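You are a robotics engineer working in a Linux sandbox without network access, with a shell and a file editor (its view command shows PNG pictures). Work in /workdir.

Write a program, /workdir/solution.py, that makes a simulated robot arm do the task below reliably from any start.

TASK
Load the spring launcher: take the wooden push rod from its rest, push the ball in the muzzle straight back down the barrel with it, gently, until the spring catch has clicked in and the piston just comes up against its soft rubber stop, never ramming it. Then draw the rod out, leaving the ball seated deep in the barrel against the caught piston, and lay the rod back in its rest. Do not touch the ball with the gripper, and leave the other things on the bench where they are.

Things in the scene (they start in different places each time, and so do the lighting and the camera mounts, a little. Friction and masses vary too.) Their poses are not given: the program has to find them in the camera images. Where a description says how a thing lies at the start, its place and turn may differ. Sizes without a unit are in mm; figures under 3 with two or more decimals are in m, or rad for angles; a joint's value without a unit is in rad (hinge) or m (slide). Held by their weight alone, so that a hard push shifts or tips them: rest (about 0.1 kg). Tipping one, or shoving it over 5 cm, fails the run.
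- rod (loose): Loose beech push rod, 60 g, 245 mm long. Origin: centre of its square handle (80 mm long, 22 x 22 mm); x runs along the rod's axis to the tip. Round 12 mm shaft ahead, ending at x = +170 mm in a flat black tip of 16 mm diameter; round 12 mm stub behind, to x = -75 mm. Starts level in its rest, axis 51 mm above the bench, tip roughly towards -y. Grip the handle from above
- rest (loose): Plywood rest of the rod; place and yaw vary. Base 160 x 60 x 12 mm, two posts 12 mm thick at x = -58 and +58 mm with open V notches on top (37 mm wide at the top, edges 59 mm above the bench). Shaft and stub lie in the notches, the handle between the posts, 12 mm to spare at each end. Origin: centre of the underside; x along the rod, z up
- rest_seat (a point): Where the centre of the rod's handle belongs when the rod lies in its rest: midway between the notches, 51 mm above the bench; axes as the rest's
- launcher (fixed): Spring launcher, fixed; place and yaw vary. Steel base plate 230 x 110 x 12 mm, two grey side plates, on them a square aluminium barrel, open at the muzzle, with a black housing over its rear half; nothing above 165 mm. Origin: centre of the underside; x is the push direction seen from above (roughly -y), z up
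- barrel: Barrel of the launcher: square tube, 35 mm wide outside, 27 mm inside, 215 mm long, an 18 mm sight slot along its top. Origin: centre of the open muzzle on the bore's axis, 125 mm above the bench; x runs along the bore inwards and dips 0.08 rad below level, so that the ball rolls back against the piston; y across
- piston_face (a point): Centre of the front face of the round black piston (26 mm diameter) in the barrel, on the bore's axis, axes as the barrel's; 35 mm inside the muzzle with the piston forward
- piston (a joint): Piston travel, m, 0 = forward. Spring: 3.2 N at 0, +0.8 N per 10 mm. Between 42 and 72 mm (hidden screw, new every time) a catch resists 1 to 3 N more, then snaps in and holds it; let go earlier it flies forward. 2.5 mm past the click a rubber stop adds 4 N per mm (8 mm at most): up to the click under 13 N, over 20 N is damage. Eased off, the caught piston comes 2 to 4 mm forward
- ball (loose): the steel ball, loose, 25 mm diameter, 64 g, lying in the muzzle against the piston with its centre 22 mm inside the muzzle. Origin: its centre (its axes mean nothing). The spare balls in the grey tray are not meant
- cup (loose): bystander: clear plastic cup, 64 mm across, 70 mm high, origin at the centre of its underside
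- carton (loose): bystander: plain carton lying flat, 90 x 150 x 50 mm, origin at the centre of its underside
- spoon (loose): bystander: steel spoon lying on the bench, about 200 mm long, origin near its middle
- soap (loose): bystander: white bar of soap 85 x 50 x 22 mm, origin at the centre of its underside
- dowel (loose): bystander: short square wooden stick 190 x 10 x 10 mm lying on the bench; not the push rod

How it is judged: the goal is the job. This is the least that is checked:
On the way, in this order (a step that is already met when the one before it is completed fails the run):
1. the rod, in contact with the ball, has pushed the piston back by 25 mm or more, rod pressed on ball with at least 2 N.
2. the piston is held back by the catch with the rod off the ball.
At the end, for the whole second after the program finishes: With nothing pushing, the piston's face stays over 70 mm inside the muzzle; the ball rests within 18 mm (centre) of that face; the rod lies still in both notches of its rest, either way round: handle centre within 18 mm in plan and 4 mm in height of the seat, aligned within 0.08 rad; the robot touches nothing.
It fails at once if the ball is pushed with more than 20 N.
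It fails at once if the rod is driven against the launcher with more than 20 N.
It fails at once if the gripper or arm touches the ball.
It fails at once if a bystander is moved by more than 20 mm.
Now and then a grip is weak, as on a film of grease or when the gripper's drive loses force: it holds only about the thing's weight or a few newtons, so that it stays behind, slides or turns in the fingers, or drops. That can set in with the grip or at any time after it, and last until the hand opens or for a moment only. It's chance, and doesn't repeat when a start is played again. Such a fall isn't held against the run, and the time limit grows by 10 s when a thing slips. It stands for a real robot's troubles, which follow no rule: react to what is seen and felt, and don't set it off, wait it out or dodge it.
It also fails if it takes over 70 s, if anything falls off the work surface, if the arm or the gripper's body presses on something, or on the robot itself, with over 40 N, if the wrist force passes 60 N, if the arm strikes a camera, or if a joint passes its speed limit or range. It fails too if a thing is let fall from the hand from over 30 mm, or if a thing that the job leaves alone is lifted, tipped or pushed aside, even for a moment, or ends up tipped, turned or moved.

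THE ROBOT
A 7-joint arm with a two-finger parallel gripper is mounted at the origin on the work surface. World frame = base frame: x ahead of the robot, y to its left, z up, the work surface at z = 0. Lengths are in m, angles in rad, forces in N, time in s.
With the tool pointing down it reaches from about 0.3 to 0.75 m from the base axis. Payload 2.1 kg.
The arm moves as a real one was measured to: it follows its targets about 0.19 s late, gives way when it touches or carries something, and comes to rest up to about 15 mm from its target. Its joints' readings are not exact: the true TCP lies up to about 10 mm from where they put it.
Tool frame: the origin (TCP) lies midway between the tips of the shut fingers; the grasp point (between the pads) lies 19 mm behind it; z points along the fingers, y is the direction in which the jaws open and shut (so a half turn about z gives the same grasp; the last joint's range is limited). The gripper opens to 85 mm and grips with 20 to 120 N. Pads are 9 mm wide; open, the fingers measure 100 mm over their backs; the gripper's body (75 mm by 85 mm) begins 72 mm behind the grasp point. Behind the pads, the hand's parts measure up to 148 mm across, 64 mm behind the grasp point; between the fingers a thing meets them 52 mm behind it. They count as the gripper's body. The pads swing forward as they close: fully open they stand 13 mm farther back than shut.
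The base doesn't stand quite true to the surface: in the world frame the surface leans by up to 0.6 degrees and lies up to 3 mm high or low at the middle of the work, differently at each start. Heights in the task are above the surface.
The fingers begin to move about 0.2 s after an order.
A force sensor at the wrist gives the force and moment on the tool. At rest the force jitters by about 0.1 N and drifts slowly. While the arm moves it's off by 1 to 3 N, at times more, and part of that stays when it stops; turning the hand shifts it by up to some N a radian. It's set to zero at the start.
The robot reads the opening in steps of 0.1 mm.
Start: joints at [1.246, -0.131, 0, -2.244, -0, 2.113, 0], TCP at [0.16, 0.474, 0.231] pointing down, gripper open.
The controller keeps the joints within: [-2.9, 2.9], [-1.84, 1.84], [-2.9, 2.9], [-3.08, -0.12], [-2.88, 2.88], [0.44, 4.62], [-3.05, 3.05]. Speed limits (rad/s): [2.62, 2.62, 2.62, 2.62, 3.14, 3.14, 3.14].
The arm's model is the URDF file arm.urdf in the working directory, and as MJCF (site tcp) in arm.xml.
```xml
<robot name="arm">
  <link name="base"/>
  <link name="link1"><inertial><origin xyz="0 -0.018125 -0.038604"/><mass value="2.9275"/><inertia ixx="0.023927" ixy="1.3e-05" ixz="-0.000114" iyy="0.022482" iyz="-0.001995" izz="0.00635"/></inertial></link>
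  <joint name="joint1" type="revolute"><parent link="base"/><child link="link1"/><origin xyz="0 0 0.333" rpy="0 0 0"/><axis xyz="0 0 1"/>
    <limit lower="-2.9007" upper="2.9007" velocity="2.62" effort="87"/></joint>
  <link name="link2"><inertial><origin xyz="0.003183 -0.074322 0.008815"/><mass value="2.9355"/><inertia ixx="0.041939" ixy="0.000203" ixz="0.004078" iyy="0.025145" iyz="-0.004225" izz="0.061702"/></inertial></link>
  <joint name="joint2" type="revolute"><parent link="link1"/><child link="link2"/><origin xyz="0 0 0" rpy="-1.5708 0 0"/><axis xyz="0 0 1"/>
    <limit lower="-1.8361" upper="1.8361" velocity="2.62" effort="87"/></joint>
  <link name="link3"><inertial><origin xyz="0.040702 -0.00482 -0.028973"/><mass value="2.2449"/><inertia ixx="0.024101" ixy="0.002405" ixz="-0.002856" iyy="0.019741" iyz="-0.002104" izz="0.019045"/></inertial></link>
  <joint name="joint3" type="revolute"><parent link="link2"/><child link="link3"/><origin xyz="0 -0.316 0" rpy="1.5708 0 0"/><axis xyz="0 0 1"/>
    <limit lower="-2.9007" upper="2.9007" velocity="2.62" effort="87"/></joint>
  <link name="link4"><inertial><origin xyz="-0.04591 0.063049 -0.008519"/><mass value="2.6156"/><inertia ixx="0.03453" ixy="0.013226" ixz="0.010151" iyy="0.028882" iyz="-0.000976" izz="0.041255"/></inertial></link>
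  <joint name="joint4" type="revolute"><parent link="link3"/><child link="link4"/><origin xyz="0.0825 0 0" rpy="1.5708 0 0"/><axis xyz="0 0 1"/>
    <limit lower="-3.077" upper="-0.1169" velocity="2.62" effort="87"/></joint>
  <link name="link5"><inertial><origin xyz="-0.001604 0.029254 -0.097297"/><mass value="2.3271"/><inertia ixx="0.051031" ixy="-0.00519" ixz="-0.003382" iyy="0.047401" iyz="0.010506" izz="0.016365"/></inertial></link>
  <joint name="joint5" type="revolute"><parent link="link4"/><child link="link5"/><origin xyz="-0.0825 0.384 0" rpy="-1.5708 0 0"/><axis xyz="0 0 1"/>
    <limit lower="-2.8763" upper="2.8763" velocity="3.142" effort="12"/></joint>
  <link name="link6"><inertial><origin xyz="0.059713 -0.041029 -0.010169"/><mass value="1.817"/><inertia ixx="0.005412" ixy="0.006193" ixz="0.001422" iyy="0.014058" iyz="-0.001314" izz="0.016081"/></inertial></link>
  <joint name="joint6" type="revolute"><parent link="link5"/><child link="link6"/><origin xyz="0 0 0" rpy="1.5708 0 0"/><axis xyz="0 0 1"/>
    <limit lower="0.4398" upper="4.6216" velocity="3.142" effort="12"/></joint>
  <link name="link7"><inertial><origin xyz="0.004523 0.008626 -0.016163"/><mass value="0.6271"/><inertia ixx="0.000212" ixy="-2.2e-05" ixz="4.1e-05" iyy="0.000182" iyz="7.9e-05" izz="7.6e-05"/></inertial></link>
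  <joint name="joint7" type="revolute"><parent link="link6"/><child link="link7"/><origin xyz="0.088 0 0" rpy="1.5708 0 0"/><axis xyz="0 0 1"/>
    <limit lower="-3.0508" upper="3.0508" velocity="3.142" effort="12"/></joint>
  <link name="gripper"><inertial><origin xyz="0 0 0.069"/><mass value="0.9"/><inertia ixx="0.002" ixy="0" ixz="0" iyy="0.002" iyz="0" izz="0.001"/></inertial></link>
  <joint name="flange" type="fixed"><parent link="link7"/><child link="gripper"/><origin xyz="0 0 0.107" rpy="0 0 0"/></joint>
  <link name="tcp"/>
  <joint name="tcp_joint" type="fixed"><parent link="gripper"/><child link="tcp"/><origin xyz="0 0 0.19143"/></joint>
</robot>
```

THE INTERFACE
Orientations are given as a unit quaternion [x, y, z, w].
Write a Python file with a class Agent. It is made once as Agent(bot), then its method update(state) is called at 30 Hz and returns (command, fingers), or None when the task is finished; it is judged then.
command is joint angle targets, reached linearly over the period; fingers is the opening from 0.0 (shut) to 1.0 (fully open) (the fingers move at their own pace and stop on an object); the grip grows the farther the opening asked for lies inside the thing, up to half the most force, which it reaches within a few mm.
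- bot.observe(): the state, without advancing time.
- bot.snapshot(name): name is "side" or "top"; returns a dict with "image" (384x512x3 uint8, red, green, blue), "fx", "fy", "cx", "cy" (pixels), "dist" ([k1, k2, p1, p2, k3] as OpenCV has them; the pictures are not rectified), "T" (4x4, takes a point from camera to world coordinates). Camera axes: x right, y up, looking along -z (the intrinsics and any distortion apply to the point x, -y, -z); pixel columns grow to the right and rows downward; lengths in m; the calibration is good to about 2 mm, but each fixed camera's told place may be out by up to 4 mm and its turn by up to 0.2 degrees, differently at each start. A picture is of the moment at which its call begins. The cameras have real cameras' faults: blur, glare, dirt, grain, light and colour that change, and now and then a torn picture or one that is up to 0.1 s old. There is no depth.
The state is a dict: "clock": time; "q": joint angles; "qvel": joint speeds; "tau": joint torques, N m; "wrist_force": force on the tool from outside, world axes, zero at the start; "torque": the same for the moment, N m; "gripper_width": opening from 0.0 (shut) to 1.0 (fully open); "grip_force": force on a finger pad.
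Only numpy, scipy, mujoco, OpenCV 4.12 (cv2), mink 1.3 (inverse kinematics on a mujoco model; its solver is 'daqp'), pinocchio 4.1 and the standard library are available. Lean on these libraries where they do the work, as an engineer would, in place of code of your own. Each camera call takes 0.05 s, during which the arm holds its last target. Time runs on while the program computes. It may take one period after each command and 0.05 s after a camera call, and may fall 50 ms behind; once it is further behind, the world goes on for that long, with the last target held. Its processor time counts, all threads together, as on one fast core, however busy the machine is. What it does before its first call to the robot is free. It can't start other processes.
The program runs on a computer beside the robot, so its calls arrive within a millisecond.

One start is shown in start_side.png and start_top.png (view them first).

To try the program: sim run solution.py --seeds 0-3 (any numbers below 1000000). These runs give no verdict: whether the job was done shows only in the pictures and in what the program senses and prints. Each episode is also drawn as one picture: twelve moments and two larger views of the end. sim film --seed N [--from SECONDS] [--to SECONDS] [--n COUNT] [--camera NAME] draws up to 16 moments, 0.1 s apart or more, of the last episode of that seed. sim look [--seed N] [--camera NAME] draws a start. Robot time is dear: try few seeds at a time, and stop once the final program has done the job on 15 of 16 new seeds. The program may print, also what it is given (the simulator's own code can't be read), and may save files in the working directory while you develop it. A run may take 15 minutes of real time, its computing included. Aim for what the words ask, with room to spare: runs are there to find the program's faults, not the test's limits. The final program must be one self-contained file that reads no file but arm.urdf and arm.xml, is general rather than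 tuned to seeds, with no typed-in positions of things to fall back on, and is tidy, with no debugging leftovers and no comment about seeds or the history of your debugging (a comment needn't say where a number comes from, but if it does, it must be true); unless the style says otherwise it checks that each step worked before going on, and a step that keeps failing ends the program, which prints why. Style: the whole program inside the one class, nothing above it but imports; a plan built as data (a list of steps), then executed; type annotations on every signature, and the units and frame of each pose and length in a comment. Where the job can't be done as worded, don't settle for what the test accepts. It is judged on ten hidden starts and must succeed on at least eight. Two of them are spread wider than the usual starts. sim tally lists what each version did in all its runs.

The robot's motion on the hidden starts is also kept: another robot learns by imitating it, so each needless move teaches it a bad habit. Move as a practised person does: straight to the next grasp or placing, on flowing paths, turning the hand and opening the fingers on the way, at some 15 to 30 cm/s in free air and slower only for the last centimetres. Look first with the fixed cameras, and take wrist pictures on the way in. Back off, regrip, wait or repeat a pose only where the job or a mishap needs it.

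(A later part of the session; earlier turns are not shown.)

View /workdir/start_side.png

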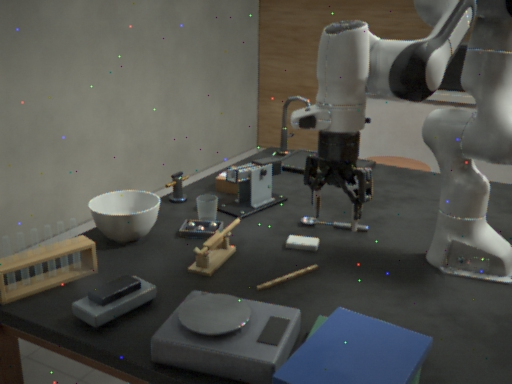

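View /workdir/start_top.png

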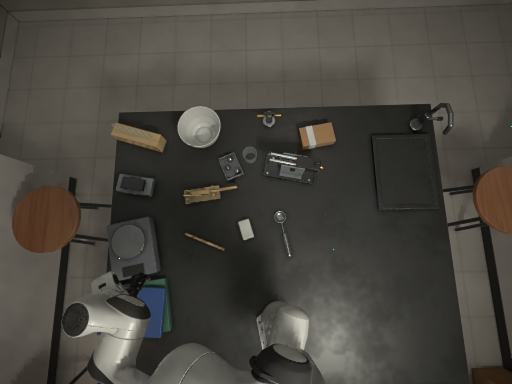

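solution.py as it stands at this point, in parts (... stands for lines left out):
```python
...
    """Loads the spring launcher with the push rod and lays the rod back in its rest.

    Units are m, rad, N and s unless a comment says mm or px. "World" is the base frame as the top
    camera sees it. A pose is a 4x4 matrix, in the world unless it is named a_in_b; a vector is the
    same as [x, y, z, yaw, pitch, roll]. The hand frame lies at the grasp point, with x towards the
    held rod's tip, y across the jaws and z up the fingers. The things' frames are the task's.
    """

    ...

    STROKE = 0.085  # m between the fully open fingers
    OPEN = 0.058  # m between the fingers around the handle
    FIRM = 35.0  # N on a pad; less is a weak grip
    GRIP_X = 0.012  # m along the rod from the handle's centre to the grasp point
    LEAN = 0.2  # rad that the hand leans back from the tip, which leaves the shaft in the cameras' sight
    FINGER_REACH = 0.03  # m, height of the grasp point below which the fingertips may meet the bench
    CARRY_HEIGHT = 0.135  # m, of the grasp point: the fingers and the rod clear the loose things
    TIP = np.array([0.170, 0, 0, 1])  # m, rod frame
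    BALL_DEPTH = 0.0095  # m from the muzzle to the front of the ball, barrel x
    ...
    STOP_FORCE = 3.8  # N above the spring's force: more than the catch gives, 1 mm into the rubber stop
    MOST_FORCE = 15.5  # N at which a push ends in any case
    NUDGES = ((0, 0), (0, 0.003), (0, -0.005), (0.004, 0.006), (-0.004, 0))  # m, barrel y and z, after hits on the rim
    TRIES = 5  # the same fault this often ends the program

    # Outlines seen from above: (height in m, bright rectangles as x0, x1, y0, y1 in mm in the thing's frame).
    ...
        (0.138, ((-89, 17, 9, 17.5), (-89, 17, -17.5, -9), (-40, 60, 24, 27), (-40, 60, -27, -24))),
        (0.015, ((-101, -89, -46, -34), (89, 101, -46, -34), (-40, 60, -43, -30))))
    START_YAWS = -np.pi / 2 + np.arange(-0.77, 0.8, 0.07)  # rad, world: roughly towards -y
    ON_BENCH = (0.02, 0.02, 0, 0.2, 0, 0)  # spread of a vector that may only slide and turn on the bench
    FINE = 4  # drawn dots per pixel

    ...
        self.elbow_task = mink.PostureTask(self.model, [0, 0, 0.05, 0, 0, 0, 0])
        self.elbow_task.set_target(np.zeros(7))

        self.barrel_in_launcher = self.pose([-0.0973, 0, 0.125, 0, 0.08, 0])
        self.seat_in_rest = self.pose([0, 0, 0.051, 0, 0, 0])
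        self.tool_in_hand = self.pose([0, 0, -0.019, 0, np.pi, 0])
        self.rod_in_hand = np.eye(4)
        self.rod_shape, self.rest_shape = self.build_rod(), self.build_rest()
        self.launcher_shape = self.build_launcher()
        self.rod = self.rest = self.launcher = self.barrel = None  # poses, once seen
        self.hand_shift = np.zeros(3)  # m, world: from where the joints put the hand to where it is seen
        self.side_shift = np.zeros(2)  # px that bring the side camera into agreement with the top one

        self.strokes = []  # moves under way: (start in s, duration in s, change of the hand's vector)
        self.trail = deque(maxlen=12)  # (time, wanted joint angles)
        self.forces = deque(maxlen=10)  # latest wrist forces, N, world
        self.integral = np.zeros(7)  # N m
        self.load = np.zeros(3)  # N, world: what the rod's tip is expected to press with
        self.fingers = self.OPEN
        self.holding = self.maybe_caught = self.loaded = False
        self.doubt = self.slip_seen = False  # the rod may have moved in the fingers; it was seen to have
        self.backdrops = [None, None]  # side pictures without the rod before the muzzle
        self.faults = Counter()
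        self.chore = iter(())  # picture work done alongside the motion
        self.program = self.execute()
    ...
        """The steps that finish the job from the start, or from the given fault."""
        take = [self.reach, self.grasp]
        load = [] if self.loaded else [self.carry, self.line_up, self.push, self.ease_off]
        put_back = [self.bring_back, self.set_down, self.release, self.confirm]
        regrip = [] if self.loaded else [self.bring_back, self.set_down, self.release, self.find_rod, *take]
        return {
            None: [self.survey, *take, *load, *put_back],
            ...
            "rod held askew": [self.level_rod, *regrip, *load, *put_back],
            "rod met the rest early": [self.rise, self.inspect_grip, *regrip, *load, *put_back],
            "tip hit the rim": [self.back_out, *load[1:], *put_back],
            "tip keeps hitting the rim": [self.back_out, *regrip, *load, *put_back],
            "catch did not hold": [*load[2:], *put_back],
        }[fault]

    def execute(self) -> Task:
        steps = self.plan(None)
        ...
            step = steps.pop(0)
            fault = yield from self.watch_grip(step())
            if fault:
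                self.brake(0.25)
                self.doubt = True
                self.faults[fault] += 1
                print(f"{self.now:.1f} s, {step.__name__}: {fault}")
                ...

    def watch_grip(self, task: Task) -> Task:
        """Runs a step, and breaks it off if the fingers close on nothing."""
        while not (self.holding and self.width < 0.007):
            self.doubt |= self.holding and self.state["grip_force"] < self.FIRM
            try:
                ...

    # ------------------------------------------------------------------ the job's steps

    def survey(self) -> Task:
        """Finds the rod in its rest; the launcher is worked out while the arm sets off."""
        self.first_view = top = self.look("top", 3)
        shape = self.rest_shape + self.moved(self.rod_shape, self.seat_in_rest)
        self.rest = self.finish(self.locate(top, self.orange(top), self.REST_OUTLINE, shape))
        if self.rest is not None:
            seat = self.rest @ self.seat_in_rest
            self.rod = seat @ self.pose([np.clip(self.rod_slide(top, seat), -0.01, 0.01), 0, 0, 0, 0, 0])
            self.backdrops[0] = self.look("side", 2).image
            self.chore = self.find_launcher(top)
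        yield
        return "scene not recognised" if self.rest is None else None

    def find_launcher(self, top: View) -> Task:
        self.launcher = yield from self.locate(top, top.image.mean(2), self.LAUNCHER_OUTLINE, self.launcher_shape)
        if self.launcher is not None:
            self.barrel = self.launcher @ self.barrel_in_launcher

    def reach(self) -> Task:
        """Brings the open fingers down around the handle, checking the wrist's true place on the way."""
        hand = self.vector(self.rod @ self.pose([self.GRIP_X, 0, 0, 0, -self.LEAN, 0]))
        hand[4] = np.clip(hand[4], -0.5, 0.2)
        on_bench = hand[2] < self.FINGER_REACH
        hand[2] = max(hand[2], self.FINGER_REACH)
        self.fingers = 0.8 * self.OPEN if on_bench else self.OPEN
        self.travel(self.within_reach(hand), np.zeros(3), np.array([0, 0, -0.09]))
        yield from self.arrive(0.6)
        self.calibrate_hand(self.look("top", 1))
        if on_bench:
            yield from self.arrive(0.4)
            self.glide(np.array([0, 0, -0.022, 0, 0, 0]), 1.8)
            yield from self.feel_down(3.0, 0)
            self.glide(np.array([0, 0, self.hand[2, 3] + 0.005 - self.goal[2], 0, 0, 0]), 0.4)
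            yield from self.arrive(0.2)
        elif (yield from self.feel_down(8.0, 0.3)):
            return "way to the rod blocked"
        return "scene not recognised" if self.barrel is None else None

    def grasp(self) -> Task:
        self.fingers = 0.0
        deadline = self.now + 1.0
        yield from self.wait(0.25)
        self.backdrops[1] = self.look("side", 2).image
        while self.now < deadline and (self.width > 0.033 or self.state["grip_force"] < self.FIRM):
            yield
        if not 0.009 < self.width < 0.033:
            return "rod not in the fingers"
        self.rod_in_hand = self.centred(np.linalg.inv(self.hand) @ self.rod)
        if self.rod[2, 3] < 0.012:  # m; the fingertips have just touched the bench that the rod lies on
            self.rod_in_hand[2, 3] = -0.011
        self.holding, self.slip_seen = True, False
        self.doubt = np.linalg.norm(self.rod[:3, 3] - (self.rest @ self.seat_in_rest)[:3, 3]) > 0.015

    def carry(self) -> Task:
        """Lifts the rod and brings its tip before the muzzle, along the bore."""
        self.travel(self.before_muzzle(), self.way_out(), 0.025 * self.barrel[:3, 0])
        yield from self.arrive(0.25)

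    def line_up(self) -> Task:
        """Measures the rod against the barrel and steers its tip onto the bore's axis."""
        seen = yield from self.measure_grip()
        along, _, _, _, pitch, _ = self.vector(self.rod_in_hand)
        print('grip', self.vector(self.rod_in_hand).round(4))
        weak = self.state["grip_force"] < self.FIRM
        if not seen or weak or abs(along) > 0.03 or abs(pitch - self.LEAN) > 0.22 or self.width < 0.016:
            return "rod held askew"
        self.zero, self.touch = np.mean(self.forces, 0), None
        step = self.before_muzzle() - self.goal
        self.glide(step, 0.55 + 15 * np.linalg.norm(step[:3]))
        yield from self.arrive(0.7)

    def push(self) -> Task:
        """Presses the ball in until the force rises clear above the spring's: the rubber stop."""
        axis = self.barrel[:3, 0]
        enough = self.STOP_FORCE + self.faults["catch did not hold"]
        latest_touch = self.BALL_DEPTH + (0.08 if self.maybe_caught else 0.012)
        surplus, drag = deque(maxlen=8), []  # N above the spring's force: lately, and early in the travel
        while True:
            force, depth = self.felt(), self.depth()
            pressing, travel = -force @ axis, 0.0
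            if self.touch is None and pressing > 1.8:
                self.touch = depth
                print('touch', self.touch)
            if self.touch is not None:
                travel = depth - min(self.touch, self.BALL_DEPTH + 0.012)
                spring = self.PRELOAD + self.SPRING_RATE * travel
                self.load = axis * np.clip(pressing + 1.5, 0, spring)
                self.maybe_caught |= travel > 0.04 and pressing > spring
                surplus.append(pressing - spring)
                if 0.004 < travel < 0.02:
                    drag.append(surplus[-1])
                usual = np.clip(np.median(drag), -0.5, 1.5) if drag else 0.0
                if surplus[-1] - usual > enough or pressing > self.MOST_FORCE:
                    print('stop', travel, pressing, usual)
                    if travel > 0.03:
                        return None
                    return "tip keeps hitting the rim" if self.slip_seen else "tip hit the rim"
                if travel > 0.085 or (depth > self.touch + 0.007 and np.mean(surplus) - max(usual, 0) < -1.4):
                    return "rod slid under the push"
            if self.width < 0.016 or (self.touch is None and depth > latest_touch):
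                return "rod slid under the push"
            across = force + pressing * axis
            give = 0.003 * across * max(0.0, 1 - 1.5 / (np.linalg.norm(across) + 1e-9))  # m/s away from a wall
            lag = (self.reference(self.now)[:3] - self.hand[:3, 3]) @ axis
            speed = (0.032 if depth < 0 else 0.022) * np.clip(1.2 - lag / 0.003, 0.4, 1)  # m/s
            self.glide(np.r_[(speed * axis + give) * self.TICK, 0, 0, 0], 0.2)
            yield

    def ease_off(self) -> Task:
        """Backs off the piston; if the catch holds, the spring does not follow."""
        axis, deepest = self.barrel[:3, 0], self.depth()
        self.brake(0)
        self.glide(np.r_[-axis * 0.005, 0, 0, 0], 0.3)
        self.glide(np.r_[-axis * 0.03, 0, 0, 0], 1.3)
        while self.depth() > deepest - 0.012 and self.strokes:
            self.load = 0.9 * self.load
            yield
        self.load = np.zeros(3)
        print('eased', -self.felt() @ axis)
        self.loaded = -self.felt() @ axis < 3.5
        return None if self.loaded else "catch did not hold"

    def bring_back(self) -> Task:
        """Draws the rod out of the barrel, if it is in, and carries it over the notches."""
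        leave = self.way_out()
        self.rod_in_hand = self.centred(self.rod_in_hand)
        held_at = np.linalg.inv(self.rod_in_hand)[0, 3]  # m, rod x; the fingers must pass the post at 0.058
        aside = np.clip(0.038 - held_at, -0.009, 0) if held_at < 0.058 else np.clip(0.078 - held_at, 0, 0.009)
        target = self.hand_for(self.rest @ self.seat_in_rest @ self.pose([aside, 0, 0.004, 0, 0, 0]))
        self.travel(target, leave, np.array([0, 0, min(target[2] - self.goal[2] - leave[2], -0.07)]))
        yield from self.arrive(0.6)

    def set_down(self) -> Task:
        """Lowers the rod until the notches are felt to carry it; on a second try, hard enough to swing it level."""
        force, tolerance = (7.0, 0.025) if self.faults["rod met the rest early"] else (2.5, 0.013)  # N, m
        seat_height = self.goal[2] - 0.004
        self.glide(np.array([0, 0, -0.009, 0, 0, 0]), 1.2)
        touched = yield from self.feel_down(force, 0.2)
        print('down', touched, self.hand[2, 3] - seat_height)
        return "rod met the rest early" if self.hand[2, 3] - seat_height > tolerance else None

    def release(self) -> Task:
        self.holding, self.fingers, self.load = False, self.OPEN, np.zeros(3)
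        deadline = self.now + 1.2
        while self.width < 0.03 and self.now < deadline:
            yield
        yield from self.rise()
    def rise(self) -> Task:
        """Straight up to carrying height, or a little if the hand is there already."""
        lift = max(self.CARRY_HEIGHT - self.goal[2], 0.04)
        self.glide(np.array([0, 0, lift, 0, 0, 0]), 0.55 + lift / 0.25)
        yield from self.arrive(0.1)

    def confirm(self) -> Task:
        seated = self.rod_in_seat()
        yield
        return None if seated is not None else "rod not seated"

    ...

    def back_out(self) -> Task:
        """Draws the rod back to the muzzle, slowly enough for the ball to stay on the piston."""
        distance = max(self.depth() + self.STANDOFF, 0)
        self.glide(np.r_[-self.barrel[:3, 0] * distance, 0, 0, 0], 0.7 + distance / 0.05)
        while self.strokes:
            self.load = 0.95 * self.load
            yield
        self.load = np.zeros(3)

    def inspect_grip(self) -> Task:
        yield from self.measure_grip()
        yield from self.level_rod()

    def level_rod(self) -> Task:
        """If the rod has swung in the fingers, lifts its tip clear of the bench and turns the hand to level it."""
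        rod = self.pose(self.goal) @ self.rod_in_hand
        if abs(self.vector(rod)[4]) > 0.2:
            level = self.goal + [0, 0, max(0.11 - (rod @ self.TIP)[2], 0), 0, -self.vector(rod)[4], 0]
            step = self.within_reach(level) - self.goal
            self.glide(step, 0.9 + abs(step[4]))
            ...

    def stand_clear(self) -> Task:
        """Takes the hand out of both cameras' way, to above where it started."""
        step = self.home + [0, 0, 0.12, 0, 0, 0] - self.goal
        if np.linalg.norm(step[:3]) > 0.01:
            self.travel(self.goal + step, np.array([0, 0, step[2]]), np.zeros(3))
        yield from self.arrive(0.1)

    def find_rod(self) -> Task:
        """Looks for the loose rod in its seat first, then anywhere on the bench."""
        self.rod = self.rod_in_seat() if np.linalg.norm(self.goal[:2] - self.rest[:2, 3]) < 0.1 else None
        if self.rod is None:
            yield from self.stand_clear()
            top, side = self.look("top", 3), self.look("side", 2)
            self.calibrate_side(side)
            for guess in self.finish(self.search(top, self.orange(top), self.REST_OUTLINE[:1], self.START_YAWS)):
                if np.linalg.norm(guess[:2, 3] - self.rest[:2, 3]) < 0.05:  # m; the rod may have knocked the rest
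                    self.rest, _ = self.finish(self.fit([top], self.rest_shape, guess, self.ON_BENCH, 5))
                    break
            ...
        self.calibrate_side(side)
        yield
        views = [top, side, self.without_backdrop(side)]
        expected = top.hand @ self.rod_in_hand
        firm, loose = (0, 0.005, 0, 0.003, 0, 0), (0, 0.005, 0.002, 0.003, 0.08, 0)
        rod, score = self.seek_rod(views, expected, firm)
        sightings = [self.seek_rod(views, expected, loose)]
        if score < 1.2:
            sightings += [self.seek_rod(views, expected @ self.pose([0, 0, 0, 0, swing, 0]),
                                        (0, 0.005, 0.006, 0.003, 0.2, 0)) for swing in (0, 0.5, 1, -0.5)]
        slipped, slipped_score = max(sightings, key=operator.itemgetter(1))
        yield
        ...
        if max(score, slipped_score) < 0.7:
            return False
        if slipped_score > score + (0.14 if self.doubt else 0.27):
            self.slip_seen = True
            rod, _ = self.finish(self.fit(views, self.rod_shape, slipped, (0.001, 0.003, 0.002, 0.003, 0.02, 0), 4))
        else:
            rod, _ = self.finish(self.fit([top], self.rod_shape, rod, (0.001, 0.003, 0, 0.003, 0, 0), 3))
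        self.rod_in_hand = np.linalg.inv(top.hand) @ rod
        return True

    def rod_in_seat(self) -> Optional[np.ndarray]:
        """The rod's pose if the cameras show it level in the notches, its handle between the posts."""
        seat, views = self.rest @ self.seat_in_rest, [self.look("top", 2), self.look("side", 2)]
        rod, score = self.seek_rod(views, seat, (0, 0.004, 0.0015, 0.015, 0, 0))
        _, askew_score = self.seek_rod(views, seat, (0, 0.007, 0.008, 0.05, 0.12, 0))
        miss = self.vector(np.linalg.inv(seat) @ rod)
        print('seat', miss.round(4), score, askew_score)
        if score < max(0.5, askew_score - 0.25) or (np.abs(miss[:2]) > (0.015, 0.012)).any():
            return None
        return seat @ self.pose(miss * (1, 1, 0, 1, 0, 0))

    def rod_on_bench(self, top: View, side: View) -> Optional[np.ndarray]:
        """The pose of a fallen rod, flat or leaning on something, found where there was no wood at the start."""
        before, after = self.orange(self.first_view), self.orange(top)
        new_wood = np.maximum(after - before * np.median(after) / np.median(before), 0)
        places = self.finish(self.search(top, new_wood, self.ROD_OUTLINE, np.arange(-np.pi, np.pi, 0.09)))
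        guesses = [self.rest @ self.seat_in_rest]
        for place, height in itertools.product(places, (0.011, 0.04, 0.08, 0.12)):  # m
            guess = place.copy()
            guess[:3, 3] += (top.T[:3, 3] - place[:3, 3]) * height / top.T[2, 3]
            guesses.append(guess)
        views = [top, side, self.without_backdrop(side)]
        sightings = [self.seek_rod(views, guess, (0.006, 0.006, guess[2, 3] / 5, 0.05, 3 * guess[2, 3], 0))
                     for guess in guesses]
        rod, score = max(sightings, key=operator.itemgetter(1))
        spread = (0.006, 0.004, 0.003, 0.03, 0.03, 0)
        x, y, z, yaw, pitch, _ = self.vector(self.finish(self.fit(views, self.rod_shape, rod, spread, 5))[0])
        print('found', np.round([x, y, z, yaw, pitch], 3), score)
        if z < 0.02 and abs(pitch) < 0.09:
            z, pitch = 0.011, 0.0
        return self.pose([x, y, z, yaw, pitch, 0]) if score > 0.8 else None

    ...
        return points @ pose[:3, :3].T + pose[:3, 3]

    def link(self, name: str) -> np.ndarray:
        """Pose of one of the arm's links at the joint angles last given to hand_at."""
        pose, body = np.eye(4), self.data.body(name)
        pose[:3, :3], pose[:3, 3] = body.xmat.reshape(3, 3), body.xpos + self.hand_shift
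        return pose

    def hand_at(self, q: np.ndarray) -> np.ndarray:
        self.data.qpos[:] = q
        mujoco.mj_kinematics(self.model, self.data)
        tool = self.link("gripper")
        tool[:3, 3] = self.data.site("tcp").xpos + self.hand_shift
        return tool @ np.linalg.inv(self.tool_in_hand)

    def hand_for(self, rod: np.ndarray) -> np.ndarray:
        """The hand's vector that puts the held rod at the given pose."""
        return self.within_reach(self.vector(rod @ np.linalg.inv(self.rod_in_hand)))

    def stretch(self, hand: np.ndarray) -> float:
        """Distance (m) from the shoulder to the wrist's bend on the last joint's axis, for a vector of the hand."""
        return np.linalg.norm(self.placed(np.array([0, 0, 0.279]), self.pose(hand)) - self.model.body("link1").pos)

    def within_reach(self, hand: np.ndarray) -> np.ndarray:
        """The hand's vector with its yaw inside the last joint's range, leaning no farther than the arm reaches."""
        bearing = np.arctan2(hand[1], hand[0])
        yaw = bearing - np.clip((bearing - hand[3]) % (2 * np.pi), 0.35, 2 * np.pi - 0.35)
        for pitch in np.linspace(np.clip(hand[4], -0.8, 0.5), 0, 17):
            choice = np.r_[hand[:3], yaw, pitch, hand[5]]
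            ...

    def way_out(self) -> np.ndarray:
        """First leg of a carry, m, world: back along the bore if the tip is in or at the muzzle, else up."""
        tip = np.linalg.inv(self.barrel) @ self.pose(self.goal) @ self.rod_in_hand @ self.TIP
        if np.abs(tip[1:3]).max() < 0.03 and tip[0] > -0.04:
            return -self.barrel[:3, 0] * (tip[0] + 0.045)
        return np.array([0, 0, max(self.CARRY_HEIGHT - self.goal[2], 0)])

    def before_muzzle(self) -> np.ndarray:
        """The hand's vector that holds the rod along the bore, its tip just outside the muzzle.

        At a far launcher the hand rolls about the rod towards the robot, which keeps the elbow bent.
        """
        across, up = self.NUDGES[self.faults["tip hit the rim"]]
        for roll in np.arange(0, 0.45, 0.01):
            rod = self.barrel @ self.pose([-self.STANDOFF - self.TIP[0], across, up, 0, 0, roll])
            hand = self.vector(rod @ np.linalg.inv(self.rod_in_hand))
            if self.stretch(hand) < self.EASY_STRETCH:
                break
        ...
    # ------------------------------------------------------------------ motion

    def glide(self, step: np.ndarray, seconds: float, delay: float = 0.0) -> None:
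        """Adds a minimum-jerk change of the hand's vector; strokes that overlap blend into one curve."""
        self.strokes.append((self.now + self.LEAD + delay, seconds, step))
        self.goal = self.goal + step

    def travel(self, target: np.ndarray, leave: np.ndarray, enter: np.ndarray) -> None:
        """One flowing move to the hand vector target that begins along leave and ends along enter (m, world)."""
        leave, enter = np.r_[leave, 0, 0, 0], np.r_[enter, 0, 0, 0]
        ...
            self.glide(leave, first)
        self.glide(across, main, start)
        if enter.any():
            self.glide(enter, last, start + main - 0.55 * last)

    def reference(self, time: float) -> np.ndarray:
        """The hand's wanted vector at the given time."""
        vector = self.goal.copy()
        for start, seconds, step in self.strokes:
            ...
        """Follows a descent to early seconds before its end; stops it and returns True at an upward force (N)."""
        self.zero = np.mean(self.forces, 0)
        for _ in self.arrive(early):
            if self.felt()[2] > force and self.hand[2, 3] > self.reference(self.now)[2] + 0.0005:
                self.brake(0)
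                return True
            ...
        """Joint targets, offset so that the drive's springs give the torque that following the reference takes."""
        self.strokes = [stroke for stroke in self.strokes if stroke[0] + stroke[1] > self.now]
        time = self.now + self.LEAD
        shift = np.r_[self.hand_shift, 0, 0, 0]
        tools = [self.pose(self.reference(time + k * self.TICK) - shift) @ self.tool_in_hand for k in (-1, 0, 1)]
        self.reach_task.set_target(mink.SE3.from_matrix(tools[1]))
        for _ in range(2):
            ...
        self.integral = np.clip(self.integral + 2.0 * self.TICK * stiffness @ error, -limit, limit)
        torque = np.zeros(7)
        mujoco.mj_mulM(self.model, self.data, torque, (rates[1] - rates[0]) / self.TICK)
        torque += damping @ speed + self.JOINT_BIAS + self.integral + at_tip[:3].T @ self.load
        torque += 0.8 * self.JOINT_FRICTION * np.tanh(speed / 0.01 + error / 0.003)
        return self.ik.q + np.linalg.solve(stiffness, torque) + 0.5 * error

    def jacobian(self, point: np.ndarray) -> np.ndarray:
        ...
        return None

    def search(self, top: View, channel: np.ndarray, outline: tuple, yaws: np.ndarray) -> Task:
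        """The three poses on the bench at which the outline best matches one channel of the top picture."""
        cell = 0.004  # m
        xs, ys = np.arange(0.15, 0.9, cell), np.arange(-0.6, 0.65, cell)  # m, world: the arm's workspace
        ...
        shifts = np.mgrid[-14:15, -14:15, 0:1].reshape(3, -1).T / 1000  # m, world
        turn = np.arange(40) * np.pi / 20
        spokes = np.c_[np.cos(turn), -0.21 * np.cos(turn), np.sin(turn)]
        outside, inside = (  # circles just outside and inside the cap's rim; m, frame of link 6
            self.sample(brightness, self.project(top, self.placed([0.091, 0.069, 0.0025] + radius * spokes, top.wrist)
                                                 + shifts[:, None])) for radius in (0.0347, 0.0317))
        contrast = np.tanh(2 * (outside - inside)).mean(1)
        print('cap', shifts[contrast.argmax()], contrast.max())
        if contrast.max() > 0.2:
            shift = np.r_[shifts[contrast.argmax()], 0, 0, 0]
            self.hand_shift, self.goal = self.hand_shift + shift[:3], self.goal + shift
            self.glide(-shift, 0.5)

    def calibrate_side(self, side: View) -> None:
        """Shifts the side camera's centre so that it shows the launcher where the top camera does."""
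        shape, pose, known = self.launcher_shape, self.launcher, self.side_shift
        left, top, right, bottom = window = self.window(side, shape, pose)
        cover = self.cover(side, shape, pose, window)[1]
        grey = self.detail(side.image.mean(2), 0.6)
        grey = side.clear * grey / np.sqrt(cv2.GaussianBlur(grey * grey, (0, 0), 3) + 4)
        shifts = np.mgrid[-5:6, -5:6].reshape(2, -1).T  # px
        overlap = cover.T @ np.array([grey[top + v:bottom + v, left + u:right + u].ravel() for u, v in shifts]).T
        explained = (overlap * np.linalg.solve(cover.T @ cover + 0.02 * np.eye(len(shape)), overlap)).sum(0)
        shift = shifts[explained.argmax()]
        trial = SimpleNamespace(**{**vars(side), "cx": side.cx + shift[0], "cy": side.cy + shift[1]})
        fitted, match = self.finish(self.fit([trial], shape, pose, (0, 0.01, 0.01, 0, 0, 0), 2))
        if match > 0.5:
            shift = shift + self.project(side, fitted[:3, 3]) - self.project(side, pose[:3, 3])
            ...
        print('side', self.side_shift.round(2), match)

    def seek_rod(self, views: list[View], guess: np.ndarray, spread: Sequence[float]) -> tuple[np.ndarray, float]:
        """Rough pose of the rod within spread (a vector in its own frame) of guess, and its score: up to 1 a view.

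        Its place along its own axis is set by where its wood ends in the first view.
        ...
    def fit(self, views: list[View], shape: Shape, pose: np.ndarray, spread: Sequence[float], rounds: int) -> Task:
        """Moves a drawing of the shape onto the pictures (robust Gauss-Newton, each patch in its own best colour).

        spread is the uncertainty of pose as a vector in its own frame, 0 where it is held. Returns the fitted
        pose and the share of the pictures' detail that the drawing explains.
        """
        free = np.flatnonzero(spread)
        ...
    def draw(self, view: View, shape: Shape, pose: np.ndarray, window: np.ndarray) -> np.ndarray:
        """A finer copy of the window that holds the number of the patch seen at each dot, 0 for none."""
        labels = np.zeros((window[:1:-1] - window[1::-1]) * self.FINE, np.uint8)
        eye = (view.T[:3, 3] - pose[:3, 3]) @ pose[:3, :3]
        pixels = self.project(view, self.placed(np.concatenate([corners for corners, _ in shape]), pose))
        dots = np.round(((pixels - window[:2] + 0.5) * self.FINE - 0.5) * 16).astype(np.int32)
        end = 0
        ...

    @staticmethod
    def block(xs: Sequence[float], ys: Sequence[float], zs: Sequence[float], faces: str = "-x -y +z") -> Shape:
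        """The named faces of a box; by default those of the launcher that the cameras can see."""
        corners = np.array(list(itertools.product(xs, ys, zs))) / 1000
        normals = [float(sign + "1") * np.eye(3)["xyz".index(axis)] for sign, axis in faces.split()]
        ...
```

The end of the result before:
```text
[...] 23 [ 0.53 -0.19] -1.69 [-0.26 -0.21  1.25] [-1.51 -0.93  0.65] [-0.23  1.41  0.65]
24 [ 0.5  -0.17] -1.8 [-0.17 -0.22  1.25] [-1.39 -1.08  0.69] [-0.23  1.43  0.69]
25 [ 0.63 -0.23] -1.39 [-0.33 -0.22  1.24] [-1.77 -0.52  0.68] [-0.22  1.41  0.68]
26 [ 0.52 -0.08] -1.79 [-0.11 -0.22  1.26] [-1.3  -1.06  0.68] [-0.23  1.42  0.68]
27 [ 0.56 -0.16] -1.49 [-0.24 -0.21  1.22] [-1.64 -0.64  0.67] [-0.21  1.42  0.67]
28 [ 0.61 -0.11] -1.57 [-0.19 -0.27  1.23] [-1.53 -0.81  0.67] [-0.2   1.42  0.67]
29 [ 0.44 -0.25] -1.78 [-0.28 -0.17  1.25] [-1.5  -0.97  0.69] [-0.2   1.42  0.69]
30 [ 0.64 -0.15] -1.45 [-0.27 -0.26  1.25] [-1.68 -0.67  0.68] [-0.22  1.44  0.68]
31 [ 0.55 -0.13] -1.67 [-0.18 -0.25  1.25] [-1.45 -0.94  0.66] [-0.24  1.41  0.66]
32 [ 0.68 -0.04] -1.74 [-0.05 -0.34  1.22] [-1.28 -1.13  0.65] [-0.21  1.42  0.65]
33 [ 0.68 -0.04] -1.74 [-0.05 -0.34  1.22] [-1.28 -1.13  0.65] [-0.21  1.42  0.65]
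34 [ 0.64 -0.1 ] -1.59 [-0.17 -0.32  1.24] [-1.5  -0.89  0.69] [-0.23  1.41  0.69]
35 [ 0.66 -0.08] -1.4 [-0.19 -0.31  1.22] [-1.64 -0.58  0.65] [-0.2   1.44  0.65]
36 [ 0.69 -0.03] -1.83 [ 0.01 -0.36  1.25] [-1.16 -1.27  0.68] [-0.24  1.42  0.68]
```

```bash
cd /workdir && cat > dev/e12.py <<'E'
exec(open('dev/e1.py').read())
# --- debug prints out
s=re.sub(r"\n *print\('(grip|touch|stop|eased|down|scores|seat|found|locate|cap|side|seek)',.*",'',s)
rep("        touched = yield from self.feel_down(force, 0.2)","        yield from self.feel_down(force, 0.2)")
# --- header
rep('''    camera sees it. A pose is a 4x4 matrix, in the world unless it is named a_in_b; a vector is the
    same as [x, y, z, yaw, pitch, roll]. The hand''','''    camera sees it. A pose is a 4x4 matrix, in the world unless it is named a_in_b; a vector is the
    same as [x, y, z, yaw, pitch, roll]; a spread is the uncertainty of each of these six, in the
    thing's own frame, 0 where it is held fixed. The hand''')
rep('''thing's own frame, 0 where it is held fixed. The hand frame lies at the grasp point, with x towards the
    held rod's tip, y across the jaws and z up the fingers. The things' frames are the task's.
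''','''thing's own frame, 0 where it is held fixed. The hand frame lies at the grasp point, with x towards
    the held rod's tip, y across the jaws and z up the fingers. The things' frames are the task's.
''')
rep("    FIRM = 35.0  # N on a pad; less is a weak grip\n","""    ON_HANDLE, ON_SHAFT, ON_NOTHING = 0.033, 0.016, 0.007  # m between the fingers, at most, when shut on these
    FIRM = 35.0  # N on a pad; less is a weak grip
    ROD_WEIGHT = 0.6  # N
""")
rep("    FINGER_REACH = 0.03  # m, height of","    FINGER_REACH = 0.03  # m, world z of")
rep("# m, of the grasp point: the fingers","# m, world z of the grasp point at which the fingers")
rep("    TRIES = 5  # the same fault","    TRIES = 5  # the same fault")
rep("# spread of a vector that may only slide and turn on the bench","# m, rad: spread of a thing that can only slide and turn on the bench")
rep("[-0.0973, 0, 0.125, 0, 0.08, 0])\n","[-0.0973, 0, 0.125, 0, 0.08, 0])  # m, rad, launcher frame\n")
rep("[0, 0, 0.051, 0, 0, 0])\n","[0, 0, 0.051, 0, 0, 0])  # m, rad, rest frame\n")
rep("[0, 0, -0.019, 0, np.pi, 0])\n","[0, 0, -0.019, 0, np.pi, 0])  # m, rad, hand frame\n")
rep("        self.rod_in_hand = np.eye(4)\n","        self.rod_in_hand = np.eye(4)  # m, hand frame\n")
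rep("None  # poses, once seen\n","None  # poses, m, world, once seen\n")
rep('''        self.strokes = []  #''','''        self.first_view = None  # top picture of the undisturbed scene
        self.backdrops = []  # two side pictures without the rod before the muzzle, the arm in different places

        self.state, self.now = {}, 0.0
        self.hand, self.width = np.eye(4), self.STROKE  # as sensed: pose, m, world; m between the fingers
        self.home = self.goal = None  # the hand's vector at the start and after the strokes; m, rad, world
        self.strokes = []  #''')
rep("        self.backdrops = [None, None]  # side pictures without the rod before the muzzle\n","")
rep("        self.integral = np.zeros(7)","        self.zero = np.zeros(3)  # N, world: what the wrist sensor last read with nothing touched\n        self.touch = None  # m, barrel x of the tip when it met the ball\n        self.integral = np.zeros(7)")
rep("        self.fingers = self.OPEN\n        self.holding","        self.fingers = self.OPEN  # m\n        self.holding")
rep("""        self.side_shift = np.zeros(2)  # px that bring the side camera into agreement with the top one

""","""        self.side_shift = np.zeros(2)  # px that bring the side camera into agreement with the top one
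""")
# --- plan
s=s.replace("tip keeps hitting the rim","slipped rod hit the rim")
rep('''            "catch did not hold": [*load[2:], *put_back],
''','''            "catch did not hold": [*load[2:], *put_back],
            "grip weakened in the barrel": [self.back_out, self.inspect_grip, *put_back],
''')
rep("self.holding and self.width < 0.007","self.holding and self.width < self.ON_NOTHING")
body('survey','''
    def survey(self) -> Task:
        """Finds the rod in its rest; the launcher is worked out while the arm sets off."""
        self.first_view = top = self.look("top", 3)
        shape = self.rest_shape + self.moved(self.rod_shape, self.seat_in_rest)
        self.rest = self.finish(self.locate(top, self.orange(top), self.REST_OUTLINE, shape, 1.4))
        if self.rest is not None:
            seat = self.rest @ self.seat_in_rest
            slide = np.clip(self.rod_slide(top, seat), -0.01, 0.01)  # m, rod x
            self.rod = seat @ self.pose([slide, 0, 0, 0, 0, 0])
            self.backdrops = [self.look("side", 2).image] * 2
            self.chore = self.find_launcher(top)
        yield
        return "scene not recognised" if self.rest is None else None
''')
rep("""        self.launcher = yield from self.locate(top, top.image.mean(2), self.LAUNCHER_OUTLINE, self.launcher_shape)
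""","""        grey = top.image.mean(2)
        self.launcher = yield from self.locate(top, grey, self.LAUNCHER_OUTLINE, self.launcher_shape, 1.05)
""")
body('locate','''
    def locate(self, top: View, channel: np.ndarray, outline: tuple, shape: Shape, least: float) -> Task:
        """Pose (m, world) of a thing that stands on the bench, or None.

        Its outline's score and the share of edges that its shape explains must add up to least, less on a retry.
        """
        least -= 0.08 * self.faults["scene not recognised"]
        for guess, score in (yield from self.search(top, channel, outline, self.START_YAWS)):
            pose, _ = yield from self.fit([top], shape, guess, self.ON_BENCH, 5)
            if score + self.explained(top, shape, pose, [(0, 0)])[0] > least:
                return pose
        return None

    def explained(self, view: View, shape: Shape, pose: np.ndarray, shifts: Sequence[Sequence[int]]) -> np.ndarray:
        """Share of the edges around the shape, evened out in contrast, that it explains at each shift (px)."""
        left, top, right, bottom = window = self.window(view, shape, pose)
        near, cover = self.cover(view, shape, pose, window)
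        grey = self.detail(view.image.mean(2), 0.6)
        grey = view.clear * grey / np.sqrt(cv2.GaussianBlur(grey * grey, (0, 0), 3) + 4)
        crops = np.array([grey[top + v:bottom + v, left + u:right + u].ravel() for u, v in shifts]).T
        overlap = cover.T @ crops
        power = (overlap * np.linalg.solve(cover.T @ cover + 0.02 * np.eye(len(shape)), overlap)).sum(0)
        return power / (np.mean(near @ np.square(crops)) + 0.01)
''')
rep('''        left, top, right, bottom = window = self.window(side, shape, pose)
        cover = self.cover(side, shape, pose, window)[1]
        grey = self.detail(side.image.mean(2), 0.6)
        grey = side.clear * grey / np.sqrt(cv2.GaussianBlur(grey * grey, (0, 0), 3) + 4)
''','')
rep('''        overlap = cover.T @ np.array([grey[top + v:bottom + v, left + u:right + u].ravel() for u, v in shifts]).T
        explained = (overlap * np.linalg.solve(cover.T @ cover + 0.02 * np.eye(len(shape)), overlap)).sum(0)
        shift = shifts[explained.argmax()]
''','''        shift = shifts[self.explained(side, shape, pose, shifts).argmax()]
''')
rep('''(0, 0.01, 0.01, 0, 0, 0), 2))''','''(0, 0.01, 0.01, 0, 0, 0), 2))  # m, launcher frame''')
rep('"""The three poses on the bench at which the outline best matches one channel of the top picture."""','"""The three poses (m, world) at which the outline best matches a channel of the top picture, with scores."""')
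rep("for guess in self.finish(self.search(","for guess, _ in self.finish(self.search(")
rep("for place, height in itertools.product(places, (0.011, 0.04, 0.08, 0.12)):  # m","for (place, _), height in itertools.product(places, (0.011, 0.04, 0.08, 0.12)):  # m, world z")
rep("[0.091, 0.069, 0.0025] + radius * spokes, top.wrist)\n                                                 + shifts[:, None])) for radius in (0.0347, 0.0317))",
    "centre + radius * spokes, top.wrist) + shifts[:, None]))\n            for radius in (0.0347, 0.0317))")
rep("        outside, inside = (  # circles just outside and inside the cap's rim; m, frame of link 6","        centre = np.array([0.0902, 0.069, 0.0017])  # m, frame of link 6\n        outside, inside = (  # circles just outside and inside the cap's rim; radii in m")
# --- steps
body('reach','''
    def reach(self) -> Task:
        """Brings the open fingers down around the handle, checking the wrist's true place on the way."""
        hand = self.vector(self.rod @ self.pose([self.GRIP_X, 0, 0, 0, -self.LEAN, 0]))  # m, rad, world
        hand[4] = np.clip(hand[4], -0.5, 0.2)
        on_bench = hand[2] < self.FINGER_REACH
        hand[2] = max(hand[2], self.FINGER_REACH)
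        self.fingers = 0.8 * self.OPEN if on_bench else self.OPEN
        self.travel(self.within_reach(hand), np.zeros(3), np.array([0, 0, -0.09]))  # m, world
        yield from self.arrive(0.6)
        self.calibrate_hand(self.look("top", 1))
        if on_bench:
            yield from self.arrive(0.4)
            self.shift([0, 0, -0.022], 1.8)  # m, world: down until the fingertips meet the bench
            yield from self.feel_down(3.0, 0)
            self.shift([0, 0, self.hand[2, 3] + 0.005 - self.goal[2]], 0.4)  # m, world: room for the pads' swing
            yield from self.arrive(0.2)
        elif (yield from self.feel_down(8.0, 0.3)):
            return "way to the rod blocked"
        return "scene not recognised" if self.barrel is None else None
''')
body('grasp','''
    def grasp(self) -> Task:
        """Shuts the fingers and checks that the rod is between them."""
        self.fingers = 0.0
        deadline = self.now + 1.0
        yield from self.wait(0.25)
        self.backdrops[1] = self.look("side", 2).image
        while self.now < deadline and (self.width > self.ON_HANDLE or self.state["grip_force"] < self.FIRM):
            yield
        if not self.ON_NOTHING < self.width < self.ON_HANDLE:
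            return "rod not in the fingers"
        self.rod_in_hand = self.centred(np.linalg.inv(self.hand) @ self.rod)
        if self.rod[2, 3] < 0.012:  # m, world z; the fingertips have just touched the bench that the rod lies on
            self.rod_in_hand[2, 3] = -0.011  # m, hand z
        self.holding, self.slip_seen = True, False
        self.doubt = np.linalg.norm(self.rod[:3, 3] - (self.rest @ self.seat_in_rest)[:3, 3]) > 0.015  # m, world
''')
rep("0.025 * self.barrel[:3, 0])\n","0.025 * self.barrel[:3, 0])  # m, world\n")
rep("self.vector(self.rod_in_hand)\n        weak","self.vector(self.rod_in_hand)  # m, rad, hand frame\n        weak")
rep("> 0.22 or self.width < 0.016:","> 0.22 or self.width < self.ON_SHAFT:")
rep("        step = self.before_muzzle() - self.goal\n","        step = self.before_muzzle() - self.goal  # m, rad, world\n")
body('push','''
    def push(self) -> Task:
        """Presses the ball in until the force rises clear above the spring's: the rubber stop."""
        axis = self.barrel[:3, 0]
        enough = self.STOP_FORCE + self.faults["catch did not hold"]  # N
        ball_due = self.BALL_DEPTH + 0.012  # m, barrel x, with the piston forward
        latest_touch = ball_due + (0.068 if self.maybe_caught else 0.0)  # m, barrel x
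        surplus, drag = deque(maxlen=8), []  # N above the spring's force: lately, and early in the travel
        while True:
            force, depth = self.felt(), self.depth()
            pressing = -force @ axis
            if self.touch is None and depth < -0.008:  # m, barrel x: still in free air
                self.zero = np.mean(self.forces, 0)
            elif self.touch is None and pressing > 1.8:
                self.touch = depth
            if self.touch is not None:
                travel = depth - min(self.touch, ball_due)  # m, of the piston
                spring = self.PRELOAD + self.SPRING_RATE * travel
                self.load = axis * np.clip(pressing + 1.5, 0, spring)
                self.maybe_caught |= travel > 0.04 and pressing > spring
                surplus.append(pressing - spring)
                if 0.004 < travel < 0.02:
                    drag.append(surplus[-1])
                usual = np.clip(np.median(drag), -0.5, 1.5) if drag else 0.0
                if surplus[-1] - usual > enough or pressing > self.MOST_FORCE:
                    if travel > 0.03:
                        return None
                    return "slipped rod hit the rim" if self.slip_seen else "tip hit the rim"
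                if travel > 0.085 or (depth > self.touch + 0.007 and np.mean(surplus) - max(usual, 0) < -1.4):
                    return "rod slid under the push"
            if self.width < self.ON_SHAFT or (self.touch is None and depth > latest_touch):
                return "rod slid under the push"
            across = force + pressing * axis
            give = 0.003 * across * max(0.0, 1 - 1.5 / (np.linalg.norm(across) + 1e-9))  # m/s, world: off a wall
            lag = (self.reference(self.now)[:3] - self.hand[:3, 3]) @ axis  # m, barrel x
            speed = (0.032 if depth < 0 else 0.022) * np.clip(1.2 - lag / 0.003, 0.4, 1)  # m/s
            self.shift((speed * axis + give) * self.TICK, 0.2)
            yield
''')
body('ease_off','''
    def ease_off(self) -> Task:
        """Backs off the piston; if the catch holds, the spring does not follow."""
        axis, deepest = self.barrel[:3, 0], self.depth()
        self.brake(0)
        self.shift(-0.005 * axis, 0.3)  # m, world: promptly off the rubber
        self.shift(-0.03 * axis, 1.3)  # m, world
        while self.depth() > deepest - 0.012 and self.strokes:  # m, barrel x
            self.load = 0.9 * self.load
            yield
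        self.load = np.zeros(3)
        self.loaded = -self.felt() @ axis < 3.5  # N
        if not self.loaded:
            return "catch did not hold"
        return "grip weakened in the barrel" if self.doubt else None
''')
body('bring_back','''
    def bring_back(self) -> Task:
        """Draws the rod out of the barrel, if it is in, and carries it over the notches."""
        leave = self.way_out()
        self.rod_in_hand = self.centred(self.rod_in_hand)
        held_at = np.linalg.inv(self.rod_in_hand)[0, 3]  # m, rod x; the fingers must miss the post at 0.058
        aside = np.clip(0.038 - held_at, -0.009, 0) if held_at < 0.058 else np.clip(0.078 - held_at, 0, 0.009)
        target = self.hand_for(self.rest @ self.seat_in_rest @ self.pose([aside, 0, 0.004, 0, 0, 0]))  # m, seat frame
        self.travel(target, leave, np.array([0, 0, min(target[2] - self.goal[2] - leave[2], -0.07)]))  # m, world
        yield from self.arrive(0.6)
''')
rep("(2.5, 0.013)  # N, m","(2.5, 0.01)  # N, m")
rep("self.goal[2] - 0.004\n        self.glide(np.array([0, 0, -0.009, 0, 0, 0]), 1.2)","self.goal[2] - 0.004  # m, world z of the hand\n        self.shift([0, 0, -0.009], 1.2)  # m, world")
rep('''    def release(self) -> Task:
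''','''    def release(self) -> Task:
        """Opens the fingers and lifts them off the rod."""
''')
rep("while self.width < 0.03 and self.now < deadline:","while self.width < 0.03 and self.now < deadline:  # m")
rep("0.04)\n        self.glide(np.array([0, 0, lift, 0, 0, 0]), 0.55","0.04)  # m, world z\n        self.shift([0, 0, lift], 0.55")
rep('''    def confirm(self) -> Task:
''','''    def confirm(self) -> Task:
        """Checks by camera that the rod lies in its notches."""
''')
rep("self.STANDOFF, 0)\n        self.glide(np.r_[-self.barrel[:3, 0] * distance, 0, 0, 0], 0.7","self.STANDOFF, 0)  # m, barrel x\n        self.brake(0.25)\n        self.shift(-distance * self.barrel[:3, 0], 0.7")
rep("        self.brake(0.25)\n        self.shift(-distance","        self.shift(-distance")
rep("distance = max(self.depth() + self.STANDOFF, 0)  # m, barrel x","distance = max(self.tip_at(self.pose(self.goal))[0] + self.STANDOFF, 0)  # m, barrel x")
rep('''    def inspect_grip(self) -> Task:
''','''    def inspect_grip(self) -> Task:
        """Finds out how the rod now lies in the fingers and makes it fit to carry."""
''')
rep("rod = self.pose(self.goal) @ self.rod_in_hand\n        if abs(self.vector(rod)[4]) > 0.2:\n            level = self.goal + [0, 0, max(0.11 - (rod @ self.TIP)[2], 0), 0, -self.vector(rod)[4], 0]",
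    "rod = self.pose(self.goal) @ self.rod_in_hand  # m, world\n        dip = self.vector(rod)[4]  # rad\n        if abs(dip) > 0.2:\n            level = self.goal + [0, 0, max(0.11 - (rod @ self.TIP)[2], 0), 0, -dip, 0]  # m, rad, world")
rep("[0, 0, 0.12, 0, 0, 0] - self.goal\n","[0, 0, 0.12, 0, 0, 0] - self.goal  # m, rad, world\n")
rep("        self.rod = self.rod_in_seat() if np.linalg.norm(self.goal[:2] - self.rest[:2, 3]) < 0.1 else None\n","        over_rest = np.linalg.norm(self.goal[:2] - self.rest[:2, 3]) < 0.1  # m, world\n        self.rod = self.rod_in_seat() if over_rest else None\n")
rep("< 0.05:  # m; the rod may","< 0.05:  # m, world; the rod may")
rep("        firm, loose = (0, 0.005, 0, 0.003, 0, 0), (0, 0.005, 0.002, 0.003, 0.08, 0)\n","""        firm, loose, swung = (  # spreads: m, rad, rod frame
            (0, 0.005, 0, 0.003, 0, 0), (0, 0.005, 0.002, 0.003, 0.08, 0), (0, 0.005, 0.006, 0.003, 0.2, 0))
""")
rep("""swing, 0]),
                                        (0, 0.005, 0.006, 0.003, 0.2, 0)) for swing in (0, 0.5, 1, -0.5)]""","""swing, 0]), swung)
                          for swing in (0, 0.5, 1, -0.5)]  # rad about the jaws' axis""")
rep("expected = top.hand @ self.rod_in_hand\n","expected = top.hand @ self.rod_in_hand  # m, world\n")
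rep("""            self.slip_seen = True
            rod, _ = self.finish(self.fit(views, self.rod_shape, slipped, (0.001, 0.003, 0.002, 0.003, 0.02, 0), 4))
        else:
            rod, _ = self.finish(self.fit([top], self.rod_shape, rod, (0.001, 0.003, 0, 0.003, 0, 0), 3))
        self.rod_in_hand = np.linalg.inv(top.hand) @ rod
""","""            self.slip_seen = True
            fitting = self.fit(views, self.rod_shape, slipped, (0.001, 0.003, 0.002, 0.003, 0.02, 0), 4)  # m, rad
        else:
            fitting = self.fit([top], self.rod_shape, rod, (0.001, 0.003, 0, 0.003, 0, 0), 3)  # m, rad
        self.rod_in_hand, self.doubt = np.linalg.inv(top.hand) @ self.finish(fitting)[0], False
""")
rep('"""The rod\'s pose if the cameras','"""The rod\'s pose (m, world) if the cameras')
rep("(0, 0.004, 0.0015, 0.015, 0, 0))\n","(0, 0.004, 0.0015, 0.015, 0, 0))  # m, rad, rod frame\n")
rep("(0, 0.007, 0.008, 0.05, 0.12, 0))\n","(0, 0.007, 0.008, 0.05, 0.12, 0))  # m, rad, rod frame\n")
rep("miss = self.vector(np.linalg.inv(seat) @ rod)\n","miss = self.vector(np.linalg.inv(seat) @ rod)  # m, rad, seat frame\n")
rep('"""The pose of a fallen rod, flat or leaning on something, found','"""Pose (m, world) of a fallen rod, flat or leaning on something, found')
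rep("                     for guess in guesses]\n","                     for guess in guesses]  # m, rad, rod frame: the higher it lies, the more it may tilt\n")
rep("spread = (0.006, 0.004, 0.003, 0.03, 0.03, 0)\n","spread = (0.006, 0.004, 0.003, 0.03, 0.03, 0)  # m, rad, rod frame\n")
rep("if z < 0.02 and abs(pitch) < 0.09:\n","if z < 0.02 and abs(pitch) < 0.09:  # m, rad, world: flat on the bench\n")
rep('"""Pose of one of the arm\'s links at','"""Pose (m, world) of one of the arm\'s links at')
rep('''    def hand_at(self, q: np.ndarray) -> np.ndarray:
''','''    def hand_at(self, q: np.ndarray) -> np.ndarray:
        """Pose (m, world) of the hand at the given joint angles."""
''')
rep('''"""The hand's vector that puts the held rod at the given pose."""''','''"""The hand's vector that puts the held rod at the given pose; m, rad, world."""''')
rep('''        return np.linalg.norm(self.placed(np.array([0, 0, 0.279]), self.pose(hand)) - self.model.body("link1").pos)''','''        wrist = self.placed(np.array([0, 0, 0.279]), self.pose(hand))  # m, from the hand frame to the world
        return np.linalg.norm(wrist - self.model.body("link1").pos)''')
rep("bearing = np.arctan2(hand[1], hand[0])\n","bearing = np.arctan2(hand[1], hand[0])  # rad, world\n")
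rep("tip = np.linalg.inv(self.barrel) @ self.pose(self.goal) @ self.rod_in_hand @ self.TIP\n","tip = self.tip_at(self.pose(self.goal))  # m, barrel frame\n")
rep('''"""The hand's vector that holds the rod along the bore,''','''"""The hand's vector (m, rad, world) that holds the rod along the bore,''')
rep("across, up, 0, 0, roll])\n","across, up, 0, 0, roll])  # m, barrel frame\n")
body('depth','''
    def tip_at(self, hand: np.ndarray) -> np.ndarray:
        """Where the rod's tip is with the hand at the given pose; m, barrel frame."""
        return np.linalg.inv(self.barrel) @ hand @ self.rod_in_hand @ self.TIP

    def depth(self) -> float:
        """How far the rod's tip is inside the muzzle now; m, barrel x."""
        return self.tip_at(self.hand)[0]
''')
rep('''"""Adds a minimum-jerk change of the hand's vector; strokes that overlap blend into one curve."""''','''"""Adds a minimum-jerk change of the hand's vector (m, rad, world); strokes that overlap blend."""''')
rep('''    def travel(self''','''    def shift(self, step: Sequence[float], seconds: float) -> None:
        """A stroke (m, world) that does not turn the hand."""
        self.glide(np.r_[step, 0, 0, 0], seconds)

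    def travel(self''')
rep("self.glide(enter, last, start + main - 0.55 * last)","overlap = 0.55 if np.linalg.norm(enter) < 0.11 else 0.25  # m; a long descent means that the rod hangs low\n            self.glide(enter, last, start + main - overlap * last)")
rep('''"""The hand's wanted vector at the given time."""''','''"""The hand's wanted vector (m, rad, world) at the given time."""''')
rep("self.reference(self.now)[2] + 0.0005:","self.reference(self.now)[2] + 0.0005:  # N; m, world z")
rep("""        shift = np.r_[self.hand_shift, 0, 0, 0]
        tools = [self.pose(self.reference(time + k * self.TICK) - shift) @""","""        offset = np.r_[self.hand_shift, 0, 0, 0]  # m; the tool's poses below are in the arm model's base frame
        tools = [self.pose(self.reference(time + k * self.TICK) - offset) @""")
rep("at_tip[:3].T @ self.load\n","at_tip[:3].T @ self.load\n        torque += at_tool[2] * self.ROD_WEIGHT * self.holding\n")
rep("""            shift = np.r_[shifts[contrast.argmax()], 0, 0, 0]
            self.hand_shift, self.goal = self.hand_shift + shift[:3], self.goal + shift
            self.glide(-shift, 0.5)""","""            error = shifts[contrast.argmax()]
            self.hand_shift, self.goal = self.hand_shift + error, self.goal + np.r_[error, 0, 0, 0]
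            self.shift(-error, 0.5)""")
rep('''"""Rough pose of the rod within spread (a vector in its own frame) of guess, and its score: up to 1 a view.''','''"""Rough pose (m, world) of the rod within spread of guess, and its score: up to 1 a view.''')
rep('''        spread is the uncertainty of pose as a vector in its own frame, 0 where it is held. Returns the fitted
        pose and the share of the pictures' detail that the drawing explains.''','''        Returns the fitted pose (m, world) and the share of the pictures' detail that the drawing explains.''')
rep("""        eye = (view.T[:3, 3] - pose[:3, 3]) @ pose[:3, :3]
""","""        if (view.T[:3, 3] - pose[:3, 3]) @ pose[:3, 1] > 0:  # the shapes are built to be seen from their -y side
            pose = pose @ np.diag([1, -1, 1, 1])
        eye = (view.T[:3, 3] - pose[:3, 3]) @ pose[:3, :3]  # m, the thing's frame
""")
rep("by default those of the launcher that the cameras can see","by default those seen from the muzzle's end and the -y side")
save()
E
python dev/e12.py && python - <<'E'
import ast
src=open('/workdir/solution.py').read();t=ast.parse(src)
for n in ast.walk(t):
    if isinstance(n,ast.FunctionDef):
        if n.returns is None or any(a.annotation is None for a in n.args.args if a.arg!='self'): print('unannotated',n.name)
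    if isinstance(n,ast.Lambda): print('lambda',n.lineno)
print([type(n).__name__ for n in t.body])
for i,l in enumerate(src.split('\n'),1):
    if len(l)>120: print(i,len(l),l)
    if 'print(' in l: print(i,l)
E
```

```text
['Import', 'Import', 'ImportFrom', 'ImportFrom', 'ImportFrom', 'Import', 'Import', 'Import', 'Import', 'ImportFrom', 'ClassDef']
154                 print(f"{self.now:.1f} s, {step.__name__}: {fault}")
156                     print(f"Giving up: {fault}, {self.TRIES} times.")
159         print(f"{self.now:.1f} s: the launcher is loaded and the rod is back in its rest.")
381 121                 if np.linalg.norm(guess[:2, 3] - self.rest[:2, 3]) < 0.05:  # m, world; the rod may have knocked the rest
759 122             self.sample(brightness, self.project(top, self.placed(centre + radius * spokes, top.wrist) + shifts[:, None]))
```

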